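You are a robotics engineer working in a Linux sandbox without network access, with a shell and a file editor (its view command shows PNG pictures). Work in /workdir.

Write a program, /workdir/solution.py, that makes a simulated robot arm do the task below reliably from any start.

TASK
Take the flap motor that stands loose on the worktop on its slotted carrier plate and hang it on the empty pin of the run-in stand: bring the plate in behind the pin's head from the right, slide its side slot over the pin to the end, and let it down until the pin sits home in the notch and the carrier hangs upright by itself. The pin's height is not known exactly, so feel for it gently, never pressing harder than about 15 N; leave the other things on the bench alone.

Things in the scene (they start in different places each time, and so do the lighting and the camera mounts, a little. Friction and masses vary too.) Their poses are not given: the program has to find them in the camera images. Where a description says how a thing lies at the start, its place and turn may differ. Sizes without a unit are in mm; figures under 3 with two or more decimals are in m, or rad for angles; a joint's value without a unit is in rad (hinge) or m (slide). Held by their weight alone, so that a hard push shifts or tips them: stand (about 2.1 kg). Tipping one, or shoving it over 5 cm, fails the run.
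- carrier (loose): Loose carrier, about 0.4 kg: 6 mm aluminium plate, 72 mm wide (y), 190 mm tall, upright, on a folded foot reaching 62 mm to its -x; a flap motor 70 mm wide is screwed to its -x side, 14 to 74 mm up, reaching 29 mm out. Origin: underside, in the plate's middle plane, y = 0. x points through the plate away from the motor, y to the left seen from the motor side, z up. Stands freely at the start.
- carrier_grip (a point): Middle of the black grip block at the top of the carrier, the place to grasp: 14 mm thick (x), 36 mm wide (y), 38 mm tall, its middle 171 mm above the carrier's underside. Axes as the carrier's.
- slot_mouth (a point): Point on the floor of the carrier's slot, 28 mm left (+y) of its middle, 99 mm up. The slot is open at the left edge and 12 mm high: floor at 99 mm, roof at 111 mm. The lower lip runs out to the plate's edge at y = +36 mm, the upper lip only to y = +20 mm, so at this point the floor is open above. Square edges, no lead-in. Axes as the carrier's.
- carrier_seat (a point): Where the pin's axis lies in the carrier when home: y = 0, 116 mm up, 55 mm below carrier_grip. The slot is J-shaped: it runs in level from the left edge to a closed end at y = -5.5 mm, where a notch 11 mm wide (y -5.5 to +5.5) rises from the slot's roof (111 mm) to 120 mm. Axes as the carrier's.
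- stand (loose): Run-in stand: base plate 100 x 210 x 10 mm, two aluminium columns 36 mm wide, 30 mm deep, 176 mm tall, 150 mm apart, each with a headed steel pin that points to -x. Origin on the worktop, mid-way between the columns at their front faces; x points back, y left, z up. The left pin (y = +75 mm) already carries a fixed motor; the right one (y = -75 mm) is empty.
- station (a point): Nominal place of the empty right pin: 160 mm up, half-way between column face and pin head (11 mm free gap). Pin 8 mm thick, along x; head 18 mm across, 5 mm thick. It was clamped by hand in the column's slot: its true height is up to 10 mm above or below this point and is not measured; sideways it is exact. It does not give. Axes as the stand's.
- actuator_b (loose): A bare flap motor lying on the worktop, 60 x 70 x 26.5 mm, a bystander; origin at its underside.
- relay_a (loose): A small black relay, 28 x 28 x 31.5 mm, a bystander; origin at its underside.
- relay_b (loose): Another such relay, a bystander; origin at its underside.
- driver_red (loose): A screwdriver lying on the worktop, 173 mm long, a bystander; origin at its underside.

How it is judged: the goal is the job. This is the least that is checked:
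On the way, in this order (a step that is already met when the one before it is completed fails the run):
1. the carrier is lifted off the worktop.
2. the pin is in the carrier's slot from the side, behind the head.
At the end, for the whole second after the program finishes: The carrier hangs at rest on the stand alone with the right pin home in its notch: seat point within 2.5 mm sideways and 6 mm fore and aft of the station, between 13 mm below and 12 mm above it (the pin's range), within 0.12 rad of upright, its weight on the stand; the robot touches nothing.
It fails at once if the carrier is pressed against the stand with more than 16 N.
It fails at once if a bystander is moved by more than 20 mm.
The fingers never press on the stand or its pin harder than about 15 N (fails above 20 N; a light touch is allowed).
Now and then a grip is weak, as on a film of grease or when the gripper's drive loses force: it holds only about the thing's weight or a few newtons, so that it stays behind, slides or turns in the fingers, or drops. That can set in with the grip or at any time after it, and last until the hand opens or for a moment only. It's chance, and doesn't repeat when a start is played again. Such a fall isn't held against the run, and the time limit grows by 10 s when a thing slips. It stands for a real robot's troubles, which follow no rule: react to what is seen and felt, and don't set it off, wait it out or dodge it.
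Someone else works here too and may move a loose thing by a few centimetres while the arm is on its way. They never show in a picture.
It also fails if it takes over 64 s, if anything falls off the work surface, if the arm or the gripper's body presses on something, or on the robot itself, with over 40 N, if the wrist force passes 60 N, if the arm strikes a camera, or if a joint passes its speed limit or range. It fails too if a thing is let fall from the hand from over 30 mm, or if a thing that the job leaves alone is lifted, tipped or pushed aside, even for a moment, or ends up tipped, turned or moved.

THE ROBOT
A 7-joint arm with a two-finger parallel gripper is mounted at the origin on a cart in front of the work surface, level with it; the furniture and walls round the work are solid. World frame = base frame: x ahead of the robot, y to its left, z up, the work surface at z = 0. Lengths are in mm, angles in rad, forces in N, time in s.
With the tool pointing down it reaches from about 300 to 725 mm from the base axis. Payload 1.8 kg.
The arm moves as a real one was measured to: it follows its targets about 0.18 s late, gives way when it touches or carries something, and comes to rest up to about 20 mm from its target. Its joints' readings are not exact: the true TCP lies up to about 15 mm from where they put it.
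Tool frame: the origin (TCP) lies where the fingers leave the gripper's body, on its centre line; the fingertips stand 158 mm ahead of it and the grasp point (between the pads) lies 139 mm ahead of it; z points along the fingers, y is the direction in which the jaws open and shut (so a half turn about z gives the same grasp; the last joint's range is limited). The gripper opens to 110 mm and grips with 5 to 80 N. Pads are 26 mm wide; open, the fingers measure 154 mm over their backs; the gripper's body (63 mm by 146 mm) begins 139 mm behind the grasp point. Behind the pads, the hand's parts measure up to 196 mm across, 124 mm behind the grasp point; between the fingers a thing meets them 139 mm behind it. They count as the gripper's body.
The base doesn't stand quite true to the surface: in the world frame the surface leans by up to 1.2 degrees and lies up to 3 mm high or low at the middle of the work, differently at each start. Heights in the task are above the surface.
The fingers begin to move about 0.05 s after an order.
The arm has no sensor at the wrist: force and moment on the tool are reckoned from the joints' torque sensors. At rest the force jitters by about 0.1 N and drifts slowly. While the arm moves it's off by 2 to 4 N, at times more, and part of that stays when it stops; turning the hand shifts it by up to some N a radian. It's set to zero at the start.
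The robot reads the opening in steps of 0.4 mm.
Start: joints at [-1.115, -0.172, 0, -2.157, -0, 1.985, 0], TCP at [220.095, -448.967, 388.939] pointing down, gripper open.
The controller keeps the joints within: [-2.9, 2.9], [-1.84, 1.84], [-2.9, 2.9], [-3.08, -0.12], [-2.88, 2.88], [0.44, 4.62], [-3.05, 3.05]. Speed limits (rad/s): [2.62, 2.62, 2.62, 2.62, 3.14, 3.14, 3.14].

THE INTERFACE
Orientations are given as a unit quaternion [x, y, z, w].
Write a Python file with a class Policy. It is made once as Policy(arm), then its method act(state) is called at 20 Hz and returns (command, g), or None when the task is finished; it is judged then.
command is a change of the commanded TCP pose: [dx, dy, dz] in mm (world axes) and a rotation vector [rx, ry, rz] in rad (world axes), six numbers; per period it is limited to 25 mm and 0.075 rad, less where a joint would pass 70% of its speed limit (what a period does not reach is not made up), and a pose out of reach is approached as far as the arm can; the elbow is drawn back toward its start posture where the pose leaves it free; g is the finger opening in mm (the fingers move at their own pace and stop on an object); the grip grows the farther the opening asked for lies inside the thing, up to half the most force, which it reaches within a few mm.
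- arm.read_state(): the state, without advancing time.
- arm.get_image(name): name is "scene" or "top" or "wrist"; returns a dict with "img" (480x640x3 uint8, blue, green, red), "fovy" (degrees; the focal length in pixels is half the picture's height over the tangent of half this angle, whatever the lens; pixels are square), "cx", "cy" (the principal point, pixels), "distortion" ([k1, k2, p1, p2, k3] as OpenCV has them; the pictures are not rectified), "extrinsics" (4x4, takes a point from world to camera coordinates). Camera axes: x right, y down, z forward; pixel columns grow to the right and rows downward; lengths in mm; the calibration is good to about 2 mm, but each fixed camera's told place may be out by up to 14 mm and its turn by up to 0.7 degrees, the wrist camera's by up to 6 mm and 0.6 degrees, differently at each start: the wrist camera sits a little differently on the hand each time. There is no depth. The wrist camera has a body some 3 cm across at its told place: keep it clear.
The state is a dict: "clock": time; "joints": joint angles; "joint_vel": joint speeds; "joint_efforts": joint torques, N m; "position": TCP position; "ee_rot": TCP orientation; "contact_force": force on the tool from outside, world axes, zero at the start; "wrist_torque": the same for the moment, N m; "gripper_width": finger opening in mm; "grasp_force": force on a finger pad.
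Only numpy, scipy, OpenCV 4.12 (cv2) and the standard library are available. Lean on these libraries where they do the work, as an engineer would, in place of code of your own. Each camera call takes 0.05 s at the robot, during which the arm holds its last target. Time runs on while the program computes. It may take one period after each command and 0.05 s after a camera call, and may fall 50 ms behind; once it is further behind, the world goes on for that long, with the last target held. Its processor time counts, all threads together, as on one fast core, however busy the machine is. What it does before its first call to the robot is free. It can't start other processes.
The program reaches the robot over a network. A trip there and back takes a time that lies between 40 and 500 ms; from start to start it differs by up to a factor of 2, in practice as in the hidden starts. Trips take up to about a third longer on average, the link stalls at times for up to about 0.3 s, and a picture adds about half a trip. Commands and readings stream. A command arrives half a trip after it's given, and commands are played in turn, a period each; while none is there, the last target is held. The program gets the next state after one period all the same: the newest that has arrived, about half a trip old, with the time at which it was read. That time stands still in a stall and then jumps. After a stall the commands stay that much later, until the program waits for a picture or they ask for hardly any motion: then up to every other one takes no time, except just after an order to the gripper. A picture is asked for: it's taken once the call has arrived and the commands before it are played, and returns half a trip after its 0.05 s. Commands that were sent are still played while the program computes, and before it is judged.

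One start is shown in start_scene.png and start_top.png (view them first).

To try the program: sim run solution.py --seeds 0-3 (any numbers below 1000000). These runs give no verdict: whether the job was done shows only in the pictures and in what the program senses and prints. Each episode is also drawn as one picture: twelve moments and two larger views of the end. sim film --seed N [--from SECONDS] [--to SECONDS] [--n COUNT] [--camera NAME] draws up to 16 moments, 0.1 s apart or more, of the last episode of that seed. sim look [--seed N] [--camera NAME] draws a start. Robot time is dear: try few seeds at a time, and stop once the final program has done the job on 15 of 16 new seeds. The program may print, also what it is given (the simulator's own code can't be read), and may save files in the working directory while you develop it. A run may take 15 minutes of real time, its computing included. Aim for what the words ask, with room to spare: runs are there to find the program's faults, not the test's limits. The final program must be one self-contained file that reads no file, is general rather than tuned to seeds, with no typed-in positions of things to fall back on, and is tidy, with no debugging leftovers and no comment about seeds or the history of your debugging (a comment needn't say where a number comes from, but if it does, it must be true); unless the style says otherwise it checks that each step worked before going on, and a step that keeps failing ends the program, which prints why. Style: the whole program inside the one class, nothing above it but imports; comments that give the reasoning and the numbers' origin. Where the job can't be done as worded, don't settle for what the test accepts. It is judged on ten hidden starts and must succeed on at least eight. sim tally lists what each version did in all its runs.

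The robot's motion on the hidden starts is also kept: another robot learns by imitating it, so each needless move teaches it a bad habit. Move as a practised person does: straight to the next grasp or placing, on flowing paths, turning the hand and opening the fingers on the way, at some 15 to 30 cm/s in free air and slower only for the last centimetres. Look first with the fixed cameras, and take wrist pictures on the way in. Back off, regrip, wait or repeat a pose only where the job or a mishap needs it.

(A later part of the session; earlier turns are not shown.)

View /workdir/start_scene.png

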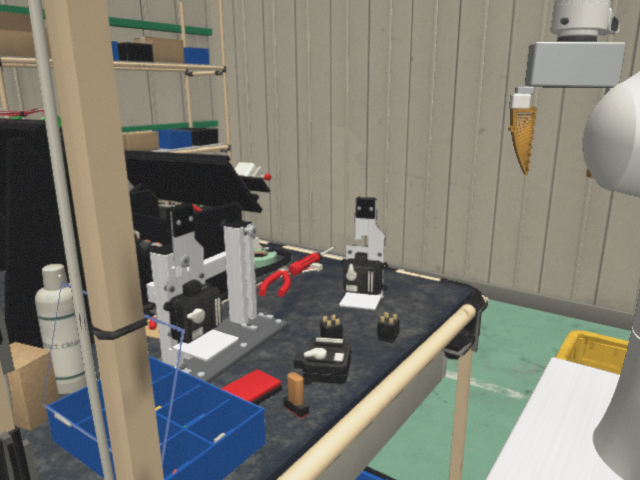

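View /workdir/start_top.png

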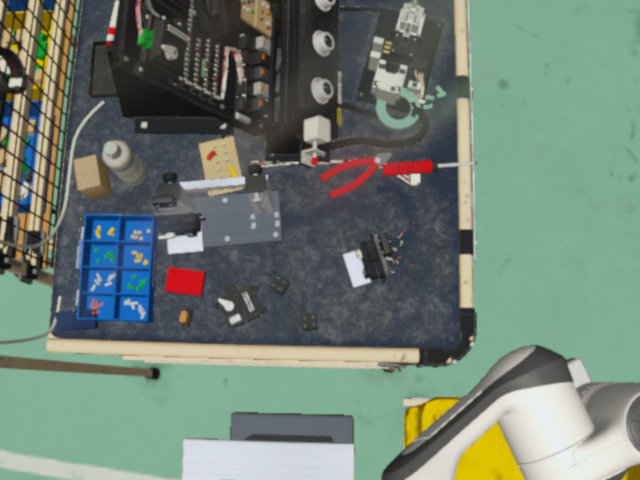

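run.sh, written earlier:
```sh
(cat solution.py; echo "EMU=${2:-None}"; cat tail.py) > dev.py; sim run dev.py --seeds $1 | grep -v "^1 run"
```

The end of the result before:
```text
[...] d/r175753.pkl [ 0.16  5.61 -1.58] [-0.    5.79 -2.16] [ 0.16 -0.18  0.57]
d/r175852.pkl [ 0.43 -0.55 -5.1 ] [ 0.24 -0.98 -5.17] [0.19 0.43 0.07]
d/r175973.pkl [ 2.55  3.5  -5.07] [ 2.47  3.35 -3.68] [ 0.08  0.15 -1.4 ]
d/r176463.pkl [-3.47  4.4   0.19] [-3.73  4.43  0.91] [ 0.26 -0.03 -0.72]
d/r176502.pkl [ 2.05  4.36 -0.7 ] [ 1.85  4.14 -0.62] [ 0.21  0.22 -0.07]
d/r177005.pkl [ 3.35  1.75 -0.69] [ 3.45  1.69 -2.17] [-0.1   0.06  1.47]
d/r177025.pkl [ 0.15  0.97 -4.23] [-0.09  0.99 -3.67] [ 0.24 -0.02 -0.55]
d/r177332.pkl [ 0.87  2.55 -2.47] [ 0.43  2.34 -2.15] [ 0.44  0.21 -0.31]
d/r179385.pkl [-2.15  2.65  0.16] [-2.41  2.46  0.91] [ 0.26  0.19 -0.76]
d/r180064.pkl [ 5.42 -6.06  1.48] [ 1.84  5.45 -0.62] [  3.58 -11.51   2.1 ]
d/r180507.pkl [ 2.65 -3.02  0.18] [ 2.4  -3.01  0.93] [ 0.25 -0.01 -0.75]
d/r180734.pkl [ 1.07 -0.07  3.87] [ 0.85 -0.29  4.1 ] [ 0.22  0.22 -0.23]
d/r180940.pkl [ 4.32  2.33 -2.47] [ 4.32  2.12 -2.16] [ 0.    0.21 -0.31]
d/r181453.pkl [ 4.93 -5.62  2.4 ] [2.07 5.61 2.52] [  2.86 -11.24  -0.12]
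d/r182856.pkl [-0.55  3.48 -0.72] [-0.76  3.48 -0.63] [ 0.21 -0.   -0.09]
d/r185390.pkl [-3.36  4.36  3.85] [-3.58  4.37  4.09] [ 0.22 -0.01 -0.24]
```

```bash
cd /workdir && cat solution.py && cat dbg3.py && cat run.sh
```

```text
from collections import deque

import cv2
import numpy as np
from scipy.spatial.transform import Rotation


class Policy:
    """Hangs the flap motor's carrier on the empty pin of the run-in stand.

    The fixed cameras find carrier and stand roughly. The wrist camera then sees both in one picture, so
    that the errors of its mount and of the joint readings drop out. The pin's height is found by touch.

    Three frames share the task's axes (x through the plate, y left, z up). The carrier's has its origin at
    the seat and the stand's at the station. The hand's lies where the seat of a well-gripped carrier is.
    Lengths are in mm. The job is a generator that yields one command a period.
    """

    class Slipped(Exception):
        """The carrier is no longer held as it was gripped."""

    class Missed(Exception):
        """A step did not end as it should; it may be tried again."""

    class Failed(Exception):
        """There is no sense in going on."""

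    # ---- The things. Sizes that the task does not give were measured in wrist pictures.
    SEAT = 116.0       # above the carrier's underside
    STATION = 160.0    # above the worktop
    # Boxes for template pictures: x0, x1, y0, y1, z0, z1 in the task's frames, grey of top, grey of sides.
    CARRIER_BOXES = np.array([
        (-62, 3, -33, 33, 0, 3, 230, 120),       # foot
        (-30, -3, -35, 35, 14, 72, 45, 30),      # motor
        (-2, 2, -36, 36, 3, 85, 100, 100),       # plate, in three pieces
        (-2, 2, -36, 20, 85, 135, 100, 100),
        (-2, 2, -18, 20, 135, 152, 100, 100),
        (-7, 7, -18, 18, 152, 190, 48, 25)], float)  # grip block
    STAND_BOXES = np.array([
        (-52, 48, -105, 105, 0, 10, 110, 70),    # base plate
        (30, 45, -93, 93, 100, 127, 230, 100),   # cross bar
        (0, 30, -93, -57, 10, 178, 52, 110),     # columns with their black caps
        (0, 30, 57, 93, 10, 178, 52, 110),
        (33, 49, -87, -63, 148, 172, 35, 25),    # clamp knobs
        (33, 49, 63, 87, 148, 172, 35, 25)], float)

    # ---- The arm.
    DT = 0.05
    START = (220.095, -448.967, 388.939, -1.115)  # the task's start: TCP, and the turn of its first joint
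    # Jaws across the block's thickness, which centres the plate in them. Of the two such grasps this is the
    # one with the camera over the slot's open side: from the other, the fingers hide the pin.
    TCP_TO_HAND = np.array([[0, 1, 0, 0], [1, 0, 0, 0], [0, 0, -1, 139 + 55], [0, 0, 0, 1]], float)
    # Modified DH rows (a, d, alpha) of a Franka arm; they reproduce the TCP readings from the joint readings.
    LINKS = ((0, 333, 0), (0, 0, -90), (0, 316, 90), (82.5, 0, 90), (-82.5, 384, -90), (0, 0, 90), (88, 107, 90))
    # A spring model (SI units) that reproduces recorded moves to about 1 mm: springs at the flange and in the
    # joints, dry friction, and a weight and joint torques that the controller leaves uncarried.
    FLANGE_SPRINGS = np.diag([400, 400, 400, 15, 15, 15])
    JOINT_SPRINGS = np.diag([40, 30, 50, 25, 35, 25, 10])
    FRICTION = np.array([0.58, 1.14, 0.5, 0.92, 0.74, 0.74, 0.49])
    BIAS = np.array([0, 0.35, 0, 0.55, 0, 0.24, 0])
    HAND_WEIGHT = 4.2
    CARRIER_WEIGHT = 3.9
    LAG = 6            # periods from a command to the reading of its effect, as recorded
    WRIST_RANGE = 3.0  # of the last joint's 3.05 rad; the rest is left to the servo
    WIDE = 104.0       # 45 mm on either side of the block, in case it is moved as the fingers come down
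    NARROW = 50.0      # for letting go, and for gripping again beside the stand

    # Shares of an outline that must lie on edges: to stop searching, and to be believed at all.
    GOOD, FAIR = 0.6, 0.42

    def __init__(self, arm):
        self.arm = arm
        to_seat = (0, 0, 0, 0, self.SEAT, self.SEAT, 0, 0)
        to_station = (-5.5, -5.5, -75, -75, self.STATION, self.STATION, 0, 0)
        fixed_motor = self.CARRIER_BOXES + (-5.5, -5.5, 75, 75, 44, 44, 0, 0)
        self.carrier_boxes = self.CARRIER_BOXES - to_seat
        self.stand_boxes = np.vstack([self.STAND_BOXES, fixed_motor]) - to_station
        self.carrier_outline = self.outline((0, 0, self.SEAT), [
            [(-41, 33.4, 3), (-62, 33.4, 3), (-62, -33.4, 3), (-53, -33.4, 3)],  # foot
            [(3, 36, 2), (-3, 36, 2)],                                           # plate's lower corner
            [(3, 20, 112.5), (-3.1, 20, 112.5), (-3.1, 11, 112.5)],              # upper lip
            [(-5, 17.1, 152), (5, 17.1, 152)], [(5, -18, 190), (-5, -18, 190)]])  # ends of the block
        screws = [[(x + 4.9 * np.cos(a), y + 4.9 * np.sin(a), 13) for a in np.linspace(0, 2 * np.pi, 13)]
                  for x, y in ((-42, -94.2), (-42, 0), (35, 0))]
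        cap = [(x, -75 + y, 178.5) for x, y in ((0, -18.7), (0, 18.7), (30.2, 18.7), (30.2, -18.7), (0, -18.7))]
        bar = [(45, -50, 127), (45, -10, 127)]  # its back edge
        self.stand_outline = self.outline((-5.5, -75, self.STATION), [*screws, cap, bar])

        # Poses in motion are vectors: position, then tilts about world x and y, then an unwrapped yaw.
        self.goal = np.array([*self.START[:3], 0, 0, self.START[3] - np.pi / 2]) - (0, 0, 194, 0, 0, 0)
        self.path = deque([self.goal.copy()] * 10, 10)  # the last half second
        self.commanded = self.matrix(self.goal) @ np.linalg.inv(self.TCP_TO_HAND)
        self.strokes = []
        self.time = 0.0
        self.trim = np.zeros(6)
        self.lead = np.zeros(6)
        self.backlog = 0.0
        self.careful = False
        self.opening = self.WIDE
        self.holding = self.firm = self.fallen = False
        self.forces = deque(maxlen=8)
        self.state = self.mount = self.mount_error = None
        self.carrier = self.stand = self.grip = self.pin = None
        self.script = self.job()

    def act(self, state):
        if self.state and state["clock"] - self.state["clock"] < self.DT / 2:
            self.backlog += 1  # the link has stalled: commands will be played a period later from now on
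        self.state = state
        self.forces.append(state["contact_force"])
        return next(self.script, None)

    # ------------------------------------------------------------------ the job

    def job(self):
        try:
            self.survey()
            mend = None
            for _ in range(5):
                try:
                    if mend:
                        yield from mend()
                    if not self.holding:
                        yield from self.pick()
                    if self.on_pin():
                        yield from self.ease_home()
                    else:
                        yield from self.carry()
                        yield from self.find_pin()
                        yield from self.thread()
                    yield from self.let_go()
                    print("The carrier hangs on the pin.")
                    return
                except self.Slipped as mishap:
                    print("Slipped:", mishap)
                    mend = self.regain
                except self.Missed as mishap:
                    print("Missed:", mishap)
                    mend = self.back_off
            raise self.Failed("the carrier would not go on the pin in five tries")
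        except self.Failed as reason:
            print("Stopped:", reason)

    def survey(self):
        """Find stand and carrier with the fixed cameras, to within their 25 mm or so."""
        top, scene, wrist = (self.picture(name) for name in ("top", "scene", "wrist"))
        self.mount = wrist["extrinsics"] @ self.hand()
        # The worktop is the largest patch that the coloured rail and floor leave.
        _, labels, stats, _ = cv2.connectedComponentsWithStats(np.uint8(~top["coloured"]))
        top["coloured"] = labels != 1 + stats[1:, cv2.CC_STAT_AREA].argmax()
        middle = (512, 0)  # of the arm's reach, straight ahead
        _, rough = self.match(top, self.stand_boxes, (*middle, self.STATION), 230, np.arange(-4, 5) * 0.15, 3, 80)[0]
        score, self.stand = self.rematch(top, self.stand_boxes, rough, 0.03, 1, 80)
        if score < 0.55:
            raise self.Failed("the stand is not in the top picture")
        # From above, the carrier looks much the same turned half round about its bright foot. From the side
        # it does not, so each candidate is scored in both pictures.
        candidates = []
        for _, rough in self.match(top, self.carrier_boxes, (middle[0], -60, self.SEAT), 230,
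                                   np.arange(0, 2 * np.pi, 0.2), 3, 0, count=5):
            if np.linalg.norm(rough[:2, 3] - (self.stand @ (0, 150, 0, 1))[:2]) > 90:  # not the fixed motor
                above, pose = self.rematch(top, self.carrier_boxes, rough, 0.06, 1, 0)
                side, _ = self.match(scene, self.carrier_boxes, pose[:3, 3], 25, [self.yaw(pose)], 1, 0, rim=0)[0]
                candidates.append((above + side / 2, pose))
        score, self.carrier = max(candidates, key=lambda c: c[0], default=(0, None))
        if score < 0.9:
            raise self.Failed("no upright carrier is in the fixed cameras' pictures")

    def pick(self):
        """Come in over the carrier, look, go down round the grip block, look again and close."""
        # Over the block the fingertips clear it by 34 mm. Gripping 3 mm above its middle keeps them off the
        # column's cap when the pin is at its lowest.
        over, on = 72, 3
        self.careful = False
        if np.linalg.norm(self.grasp_pose(over)[:2] - self.goal[:2]) > 60:
            self.stroke(self.grasp_pose(over))
        doubted = False
        for _ in range(6):
            yield from self.play()
            # The picture must not be blurred, and the last one must show the hand where it will close.
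            yield from self.settle((2, 3, 3), 0.8) if self.careful else self.settle((0, 0, 0), 0.1)
            seen = self.find_carrier()
            if seen < self.FAIR and doubted:
                raise self.Failed("the carrier is not seen standing upright")
            doubted = seen < self.FAIR
            target, hand = self.grasp_pose(on), self.hand()
            off = (target[:3] - hand[:3, 3]) @ hand[:3, :3]
            turn = np.linalg.norm(target[3:] - self.goal[3:])
            low = off[2] > -50
            if seen >= self.FAIR and np.all(abs(off) < (3, 5, 4)) and turn < 0.1:
                break
            if seen >= self.FAIR and low and abs(off[0]) < self.opening / 2 - 8 and abs(off[1]) < 45 and turn < 0.3:
                self.careful = True  # the block is between the open fingers
                self.stroke(target, speed=100)
                continue
            self.careful = False
            if low:
                self.stroke(self.goal + (0, 0, over + off[2], 0, 0, 0), speed=150)
                yield from self.play(lead=0.15)
            self.stroke(self.grasp_pose(over), speed=180)
            if seen >= 0.5 and turn < 0.5:
                yield from self.play(lead=0.4)  # the sideways move ends before the tips are down at the block
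                self.careful = True
                self.stroke(target, speed=150)
        else:
            raise self.Failed("the fingers could not be brought round the grip block")
        self.opening = 0.0
        self.halt()
        for _ in range(20):
            yield from self.rest(1)
            if self.state["grasp_force"] > 35:
                break
        if not 9 < self.state["gripper_width"] < 17:  # the 14 mm block reads 12 mm when gripped
            raise self.Missed("the fingers did not close on the grip block")
        self.holding, self.firm, self.fallen = True, True, False
        self.grip = self.pose((0, *(np.linalg.inv(hand) @ self.carrier)[1:3, 3]))

    def carry(self):
        """Lift the carrier and take it, turning, to a place in front and to the right of the pin."""
        x, y, z = self.seat()
        if x > -40 and y > -62:  # it was picked up again under the pin
            self.stroke(self.at_stand(min(x, -1), y, max(z, -20)), speed=80)
            yield from self.play(lead=0.3)
            self.stroke(self.at_stand(min(x, -1), -75, max(z, -20)), speed=100)
            yield from self.play(lead=0.2)
        self.careful = False
        # From here the camera sees the pin, and the carrier clears a stand that is 40 mm out of place. Its
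        # underside is 54 mm up, well over the 32 mm bystanders.
        target = self.at_stand(-50, -80, 10)
        lift = self.goal.copy()
        lift[2] = target[2]
        if abs(target[5] - lift[5]) > 0.8:  # the foot sweeps 70 mm: a long turn is made clear of the column
            away = lift[:2] - self.stand[:2, 3]
            lift[:2] += away * max(0, 125 / np.linalg.norm(away) - 1)
        self.stroke(lift, speed=150)
        yield from self.play(lead=0.3)
        self.stroke(np.append(self.goal[:5], target[5]))
        yield from self.play(lead=self.duration(target - self.goal, 220) + 0.3)
        self.stroke(target, speed=220)
        yield from self.play()
        self.look_at_both()

    def find_pin(self):
        """Bring the plate in behind the head with its lower lip under the pin, and rise until they touch."""
        self.careful = True
        low = -3  # the slot's floor then passes under the head of the lowest pin
        # The plate's edge comes level with the column's side at y = -54; it goes by with 5 mm to spare.
        self.stroke(self.at_stand(-4, -66, low), speed=120)
        yield from self.play()
        self.look_at_both()
        self.stroke(self.at_stand(-4, -66, low), speed=100)
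        yield from self.settle((3, 8, 4), 1.5)
        # At y = -31 the pin is over the lower lip and its head is clear of the upper one. The plate runs a
        # little nearer the column than the head, since brushing the column does no harm.
        self.stroke(self.at_stand(0.5, -31, low), speed=50)
        yield from self.play(limit=7)
        yield from self.settle((1.5, 3, 3), 1.2)
        touched = yield from self.feel((0, 0, 1), 38, 15)
        pin = self.seat()[2] - 13  # a pin on the slot's floor is 13 mm below the seat
        if not touched or abs(pin) > 14:
            raise self.Missed("the pin was not felt within its range")
        self.pin = pin

    def thread(self):
        """Slide the slot over the pin to its end, and let the carrier down until the pin takes its weight."""
        level = self.pin + 11  # the 8 mm pin in the middle of the 12 mm slot
        self.halt(self.at_stand(0.5, -31, level))
        self.stroke(self.at_stand(0, -7, level), speed=25)
        yield from self.play(lead=0.2, limit=7)
        touched = yield from self.feel((0, 1, 0), 22, 15)
        end = self.seat()[1]
        # The closed end stops the seat 1.5 mm past the pin; play in the joints adds up to 1.5 mm to the reading.
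        if not touched or not -1.5 < end < 5.5:
            raise self.Missed("the slot did not slide over the pin to its end")
        self.halt(self.at_stand(0, end - 1, level))
< truncated lines 276-539 >
...each + 1), np.float32)
        worktop = 65
        for score, yaw in zip(scores, yaws):
            pose = self.pose(place, yaw)
            pixels = (self.project(camera, pose, corners).reshape(-1, 8, 2) + 0.5) / shrink + pad
            u, v = np.floor(pixels.min((0, 1))).astype(int) - rim
            w, h = np.ceil(pixels.max((0, 1))).astype(int) + rim - (u, v)
            if min(u, v) < reach or v + h + reach > image.shape[0] or u + w + reach > image.shape[1]:
                continue
            pixels = np.int32((pixels - (u, v)) * 4)  # drawn four times as large, for smooth edges
            sketch = np.full((4 * h, 4 * w), worktop, np.uint8)
            eye = np.linalg.inv(camera["extrinsics"] @ pose)[:3, 3]
            for i in np.argsort(-np.linalg.norm(corners.mean(1) - eye, axis=1)):
                cv2.fillConvexPoly(sketch, cv2.convexHull(pixels[i]), boxes[i, 7])
                cv2.fillConvexPoly(sketch, pixels[i, 4:], boxes[i, 6])
            mask = cv2.dilate(np.uint8(sketch[2::4, 2::4] != worktop), np.ones((2 * rim + 1, 2 * rim + 1)))
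            sketch = np.log(cv2.resize(sketch, (w, h), interpolation=cv2.INTER_AREA) + np.float32(20))
            window = image[v - reach:v + h + reach, u - reach:u + w + reach]
            score[:] = cv2.matchTemplate(window, sketch, cv2.TM_CCOEFF_NORMED, mask=mask)
        scores[~(scores <= 1)] = 0  # a blank window divides by zero
        best, found = scores.max(0), []
        to_world = np.linalg.inv(camera["extrinsics"])
        for _ in range(count):
            _, peak, _, (u, v) = cv2.minMaxLoc(best)
            pixel = anchor + (np.array([u, v]) - reach) * shrink
            ray = to_world[:3, :3] @ np.append(
                cv2.undistortPoints(pixel[None, None], camera["K"], camera["distortion"]), 1)
            x, y, _ = to_world[:3, 3] + ray * (level - to_world[2, 3]) / ray[2]
            found.append((peak, self.pose((x, y, place[2]), yaws[scores[:, v, u].argmax()])))
            cv2.circle(best, (u, v), reach // 4, 0, -1)
        return found

    def rematch(self, camera, boxes, rough, step, shrink, level):
        """Match again, finer, with the sketch in the perspective of the place that was found."""
        return self.match(camera, boxes, rough[:3, 3], 16, self.yaw(rough) + np.arange(-3, 4) * step, shrink, level)[0]

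    @staticmethod
    def outline(origin, chains):
        """Points 2 mm apart, and their tangents, on edges that have the brighter side to their left."""
        points, tangents = [], []
        for chain in chains:
            for a, b in zip(np.float64(chain), np.float64(chain[1:])):
                length = np.linalg.norm(b - a)
                count = max(1, round(length / 2))
                points += [a + (b - a) * (i + 0.5) / count for i in range(count)]
                tangents += [(b - a) / length] * count
        return np.array(points) - origin, np.array(tangents)

    def edges(self, camera, pose, outline, span):
        """For each outline point: its normal, the pixels along it to an edge, if one is seen, if it is hidden."""
        points, tangents = outline
        pixels, ahead = np.split(self.project(camera, pose, np.vstack([points, points + tangents])), 2)
        normals = (ahead - pixels) @ [[0, -1], [1, 0]]
        normals /= np.linalg.norm(normals, axis=1, keepdims=True)
        steps = np.arange(-span - 1.5, span + 1.6, 0.5)
        grid = np.float32(pixels[:, None] + steps[:, None] * normals[:, None])
        profile = cv2.remap(camera["grey"], grid, None, cv2.INTER_LINEAR)
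        hidden = cv2.remap(camera["fingers"], grid, None, cv2.INTER_NEAREST, borderValue=255).any(1)
        rise, steps = profile[:, 4:] - profile[:, :-4], steps[2:-2]
        # Of the peaks of the rise, a clear one near by is taken before a stronger one farther off.
        before, here, after = rise[:, :-2], rise[:, 1:-1], rise[:, 2:]
        merit = np.where((here >= before) & (here > after) & (here > 15),
                         np.minimum(here, 60) - 2 * abs(steps[1:-1]), -np.inf)
        at = np.arange(len(merit)), merit.argmax(1)
        between = (after[at] - before[at]) / np.maximum(2 * here[at] - before[at] - after[at], 1e-3)
        return normals, steps[1:-1][at[1]] + between / 4, np.isfinite(merit[at]) & ~hidden, hidden

    def fit(self, camera, outline, guess, spread):
        """Pull a thing's outline onto the picture's edges; returns its pose and the share of points that fit.

        `spread` tells how far the guess may be out, along and about the thing's axes.
        """
        pose, prior = guess, 1 / np.square(spread)
        for span in (8, 6, 4, 3, 2, 2):
            normals, shifts, seen, hidden = self.edges(camera, pose, outline, span)
            view = camera["extrinsics"] @ pose
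            turn = view[:3, :3]
            slopes = cv2.projectPoints(outline[0] @ turn.T, np.zeros(3), view[:3, 3].copy(),
                                       camera["K"], camera["distortion"])[1][:, :6]
            slopes = np.einsum("ni,nij->nj", normals, slopes.reshape(-1, 2, 6))[seen]
            slopes, shifts = np.hstack([slopes[:, 3:] @ turn, slopes[:, :3] @ turn]), shifts[seen]
            off, step = self.vector(np.linalg.inv(guess) @ pose, 0), np.zeros(6)
            for _ in range(4):  # Cauchy weights, so that stray edges count little
                weighted = slopes.T / (1 + ((shifts - slopes @ step) / (0.2 * span)) ** 2)
                step = np.linalg.solve(weighted @ slopes + np.diag(prior), weighted @ shifts - prior * off)
            pose = pose @ self.matrix(step)
        seen[seen] = abs(shifts - slopes @ step) < 1
        # A wrong pose can fit all edges of one direction, or all low ones: the worst such group counts.
        lengthwise = abs(outline[1][:, 0]) > 0.7
        return pose, min(seen[group].sum() / max((group & ~hidden).sum(), 0.6 * group.sum())
                         for group in (lengthwise, ~lengthwise, outline[0][:, 2] > -40))

    def search(self, camera, outline, guesses, spread):
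        """Fit from one guess after another until a fit is good; returns the best."""
        best = None, -1
        for guess in guesses:
            best = max(best, self.fit(camera, outline, guess, spread), key=lambda fit: fit[1])
            if best[1] >= self.GOOD:
                break
        return best

    # ------------------------------------------------------------------ moving

    @staticmethod
    def matrix(vector):
        pose = np.eye(4)
        pose[:3, :3] = Rotation.from_euler("zyx", vector[:2:-1]).as_matrix()
        pose[:3, 3] = vector[:3]
        return pose

    def vector(self, pose, near=None):
        """The pose as a vector, with the yaw that lies nearest to `near`, or to the hand's."""
        near = self.goal[5] if near is None else near
        vector = np.append(pose[:3, 3], Rotation.from_matrix(pose[:3, :3]).as_euler("zyx")[::-1])
        vector[5] = near + (vector[5] - near + np.pi) % (2 * np.pi) - np.pi
        return vector

    def pose(self, position, yaw=0.0):
        return self.matrix(np.array([*position, 0, 0, yaw]))

    @staticmethod
    def yaw(pose):
        return np.arctan2(pose[1, 0], pose[0, 0])

    @staticmethod
    def duration(change, speed):
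        """Time for a stroke with 0.4 s ramps; 1.35 rad/s keeps a turn under the 0.075 rad a period."""
        return 0.4 + max(np.linalg.norm(change[:3]) / speed, np.linalg.norm(change[3:]) / 1.35)

    def stroke(self, target, speed=270):
        """Start a smooth move to `target`. Strokes add up, so one that starts early rounds the corner."""
        self.strokes.append((target - self.goal, self.time, self.duration(target - self.goal, speed)))
        self.goal = target.copy()

    def halt(self, target=None):
        """Drop all strokes and hold `target`, or the place that the path has reached."""
        self.strokes = []
        self.goal = (self.path[-1] if target is None else target).copy()
        self.path.extend([self.goal.copy()] * len(self.path))

    def play(self, lead=0.0, limit=9.0):
        """Run until the strokes have `lead` seconds left; stop if the force changes by `limit` near things."""
        zero = np.mean(self.forces, 0)
        while any(start + time - lead > self.time + 1e-6 for _, start, time in self.strokes):
            yield from self.tick()
            if self.careful and np.linalg.norm(self.force() - zero) > limit:
                raise self.Missed("the way was blocked")

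    def settle(self, tolerance, patience):
        """Run until the hand is within `tolerance` of its goal, along its own axes."""
        for _ in range(int(patience / self.DT)):
            hand = self.hand()
            if np.all(abs((self.goal[:3] - hand[:3, 3]) @ hand[:3, :3]) < tolerance):
                return
            yield from self.tick()

    def force(self):
        return np.mean(list(self.forces)[-2:], 0)

    def feel(self, axis, reach, speed, force=2.0):
        """Creep along an axis of the stand until something stops the hand; returns whether it did.

        The force reading wanders by over 1 N, so a touch must also show as the hand staying behind its path.
        The arm gives 2 mm a newton: in the time the news takes, the force grows by only about 1 N.
        """
        axis = self.stand[:3, :3] @ axis
        zero = np.mean(self.forces, 0)
        along = deque(maxlen=5)
        for _ in range(int(reach / speed / self.DT)):
            self.goal[:3] += axis * speed * self.DT
            yield from self.tick()
            along.append(self.hand()[:3, 3] @ axis)
            behind = self.path[-1 - self.LAG][:3] @ axis - along[-1]
            stopped = along[-1] - along[0] < 0.3 * speed * 4 * self.DT
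            push = (zero - self.force()) @ axis
            if stopped and (behind > 2 and push > force or behind > 8) or push > 6:
                return True
        return False

    def rest(self, periods):
        for _ in range(periods):
            self.backlog = max(0.0, self.backlog - 0.5)  # late empty commands are played at double speed
            yield np.zeros(6), self.opening

    def tick(self):
        """Advance the path by one period and command it."""
        self.time += self.DT
        self.strokes = [s for s in self.strokes if s[1] + s[2] > self.time]
        point = self.goal.copy()
        for change, start, time in self.strokes:
            t, ramp = self.time - start, min(0.4, time / 2)
            done = t - ramp / 2 + (max(ramp - t, 0) ** 2 - max(t - time + ramp, 0) ** 2) / (2 * ramp)
            point -= change * (1 - done / (time - ramp))
        self.path.append(point)
        yield self.servo(), self.opening
        if self.careful and self.backlog >= 2:  # near things, late commands would mean pressing on too long
            for _ in range(40):
                if self.backlog:
                    yield from self.rest(1)
            self.path.extend([point] * self.LAG)
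        if self.holding and self.firm and self.state["grasp_force"] < 28:  # a sound grip reads a steady 40 N
            raise self.Slipped("the grip has given way")

    def servo(self):
        """The command that keeps the hand on its path.

        Left alone, the soft arm sags by 8 to 16 mm and sticks up to 9 mm short, where the pin allows 2 mm.
        So the target is led by the spring travel that carries the weight and most of each joint's friction,
        and a slow integrator takes up the rest.
        """
        hand, wanted = self.hand(), self.matrix(self.path[-1 - self.LAG])
        error = np.append((wanted[:3, 3] - hand[:3, 3]) / 1000,
                          Rotation.from_matrix(wanted[:3, :3] @ hand[:3, :3].T).as_rotvec())
        rate = (self.path[-1] - self.path[-2]) / self.DT * (1e-3, 1e-3, 1e-3, 1, 1, 1)
        # Along the path the error is lag, or a stop that is being felt for: only the rest is integrated.
        moved = self.path[-1] - self.path[0]
        way = moved[:3] / max(np.linalg.norm(moved[:3]), 1.0)
        drift = np.append(1.5 * (error[:3] - way * (way @ error[:3])), error[3:] * (1, 1, abs(moved[5]) < 0.02))
        calm = 1 / (1 + (np.linalg.norm(moved[:3]) / 25) ** 2 + (moved[5] / 0.1) ** 2)
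        bound = np.array([0.015, 0.015, 0.015, 0.04, 0.04, 0.04])
        self.trim = np.clip(self.trim + calm * drift * self.DT, -bound, bound)

        at_hand, at_flange = self.jacobians(hand[:3, 3])
        springs = at_flange.T @ self.FLANGE_SPRINGS @ at_flange + self.JOINT_SPRINGS
        heading = np.linalg.pinv(at_hand) @ (error * (1, 1, 1, 0.5, 0.5, 0.5) + 0.3 * rate)
        torque = 0.9 * self.FRICTION * np.tanh(heading / 0.002)
        torque += at_hand[2] * (self.HAND_WEIGHT + self.holding * self.CARRIER_WEIGHT) - self.BIAS
        self.lead += 0.4 * (at_hand @ np.linalg.solve(springs, torque) - self.lead)

        offset, target = self.trim + self.lead, self.matrix(self.path[-1])
        target[:3, 3] += offset[:3] * 1000
        target[:3, :3] = Rotation.from_rotvec(offset[3:]).as_matrix() @ target[:3, :3]
        target = target @ np.linalg.inv(self.TCP_TO_HAND)
        shift = target[:3, 3] - self.commanded[:3, 3]
        turn = Rotation.from_matrix(target[:3, :3] @ self.commanded[:3, :3].T).as_rotvec()
        shift *= 24 / max(24, np.linalg.norm(shift))
        turn *= 0.074 / max(0.074, np.linalg.norm(turn))
        self.commanded[:3, 3] += shift
        self.commanded[:3, :3] = Rotation.from_rotvec(turn).as_matrix() @ self.commanded[:3, :3]
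        return np.append(shift, turn)

    def jacobians(self, point):
        """The arm's Jacobians, in m and rad, at `point` and at the flange."""
        frame, axes, origins = np.eye(4), [], []
        for (a, d, alpha), angle in zip(self.LINKS, self.state["joints"]):
            ca, sa, c, s = np.cos(np.radians(alpha)), np.sin(np.radians(alpha)), np.cos(angle), np.sin(angle)
            frame = frame @ [[c, -s, 0, a], [s * ca, c * ca, -sa, -d * sa], [s * sa, c * sa, ca, d * ca], [0, 0, 0, 1]]
            axes.append(frame[:3, 2])
            origins.append(frame[:3, 3])
        return [np.hstack([np.cross(axes, (p - np.array(origins)) / 1000), axes]).T for p in (point, origins[-1])]
exec(open('stress.py').read().split('def one')[0])
L,P,F=pickle.load(open('d/r175154.pkl','rb')); o=[zoom(P[i][1]['img'],150,80,300,300,2,grid=0) for i in (8,9,10,11,12)]
L,P,F=pickle.load(open('d/r179385.pkl','rb')); o+=[zoom(P[8][1]['img'],150,80,300,300,2,grid=0)]
cv2.imwrite('a.png',np.vstack([np.hstack(o[:3]),np.hstack(o[3:])]))
for f in sorted(glob.glob('d/r*.pkl')):
    L,P,F=pickle.load(open(f,'rb')); r=[]
    for i in (2,3):
        p.mount_error=None; p.arm.c=P[2][1]; c=p.picture('x'); p.state=P[2][2]; p.mount=c['extrinsics']@p.hand()
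        p.arm.c=P[i][1]; c=p.picture('x'); p.state=P[i][2]; p.calibrate(c); r.append(p.mount_error[:3,3])
    print(f,r[0],r[1],r[0]-r[1])
(cat solution.py; echo "EMU=${2:-None}"; cat tail.py) > dev.py; sim run dev.py --seeds $1 | grep -v "^1 run"
```

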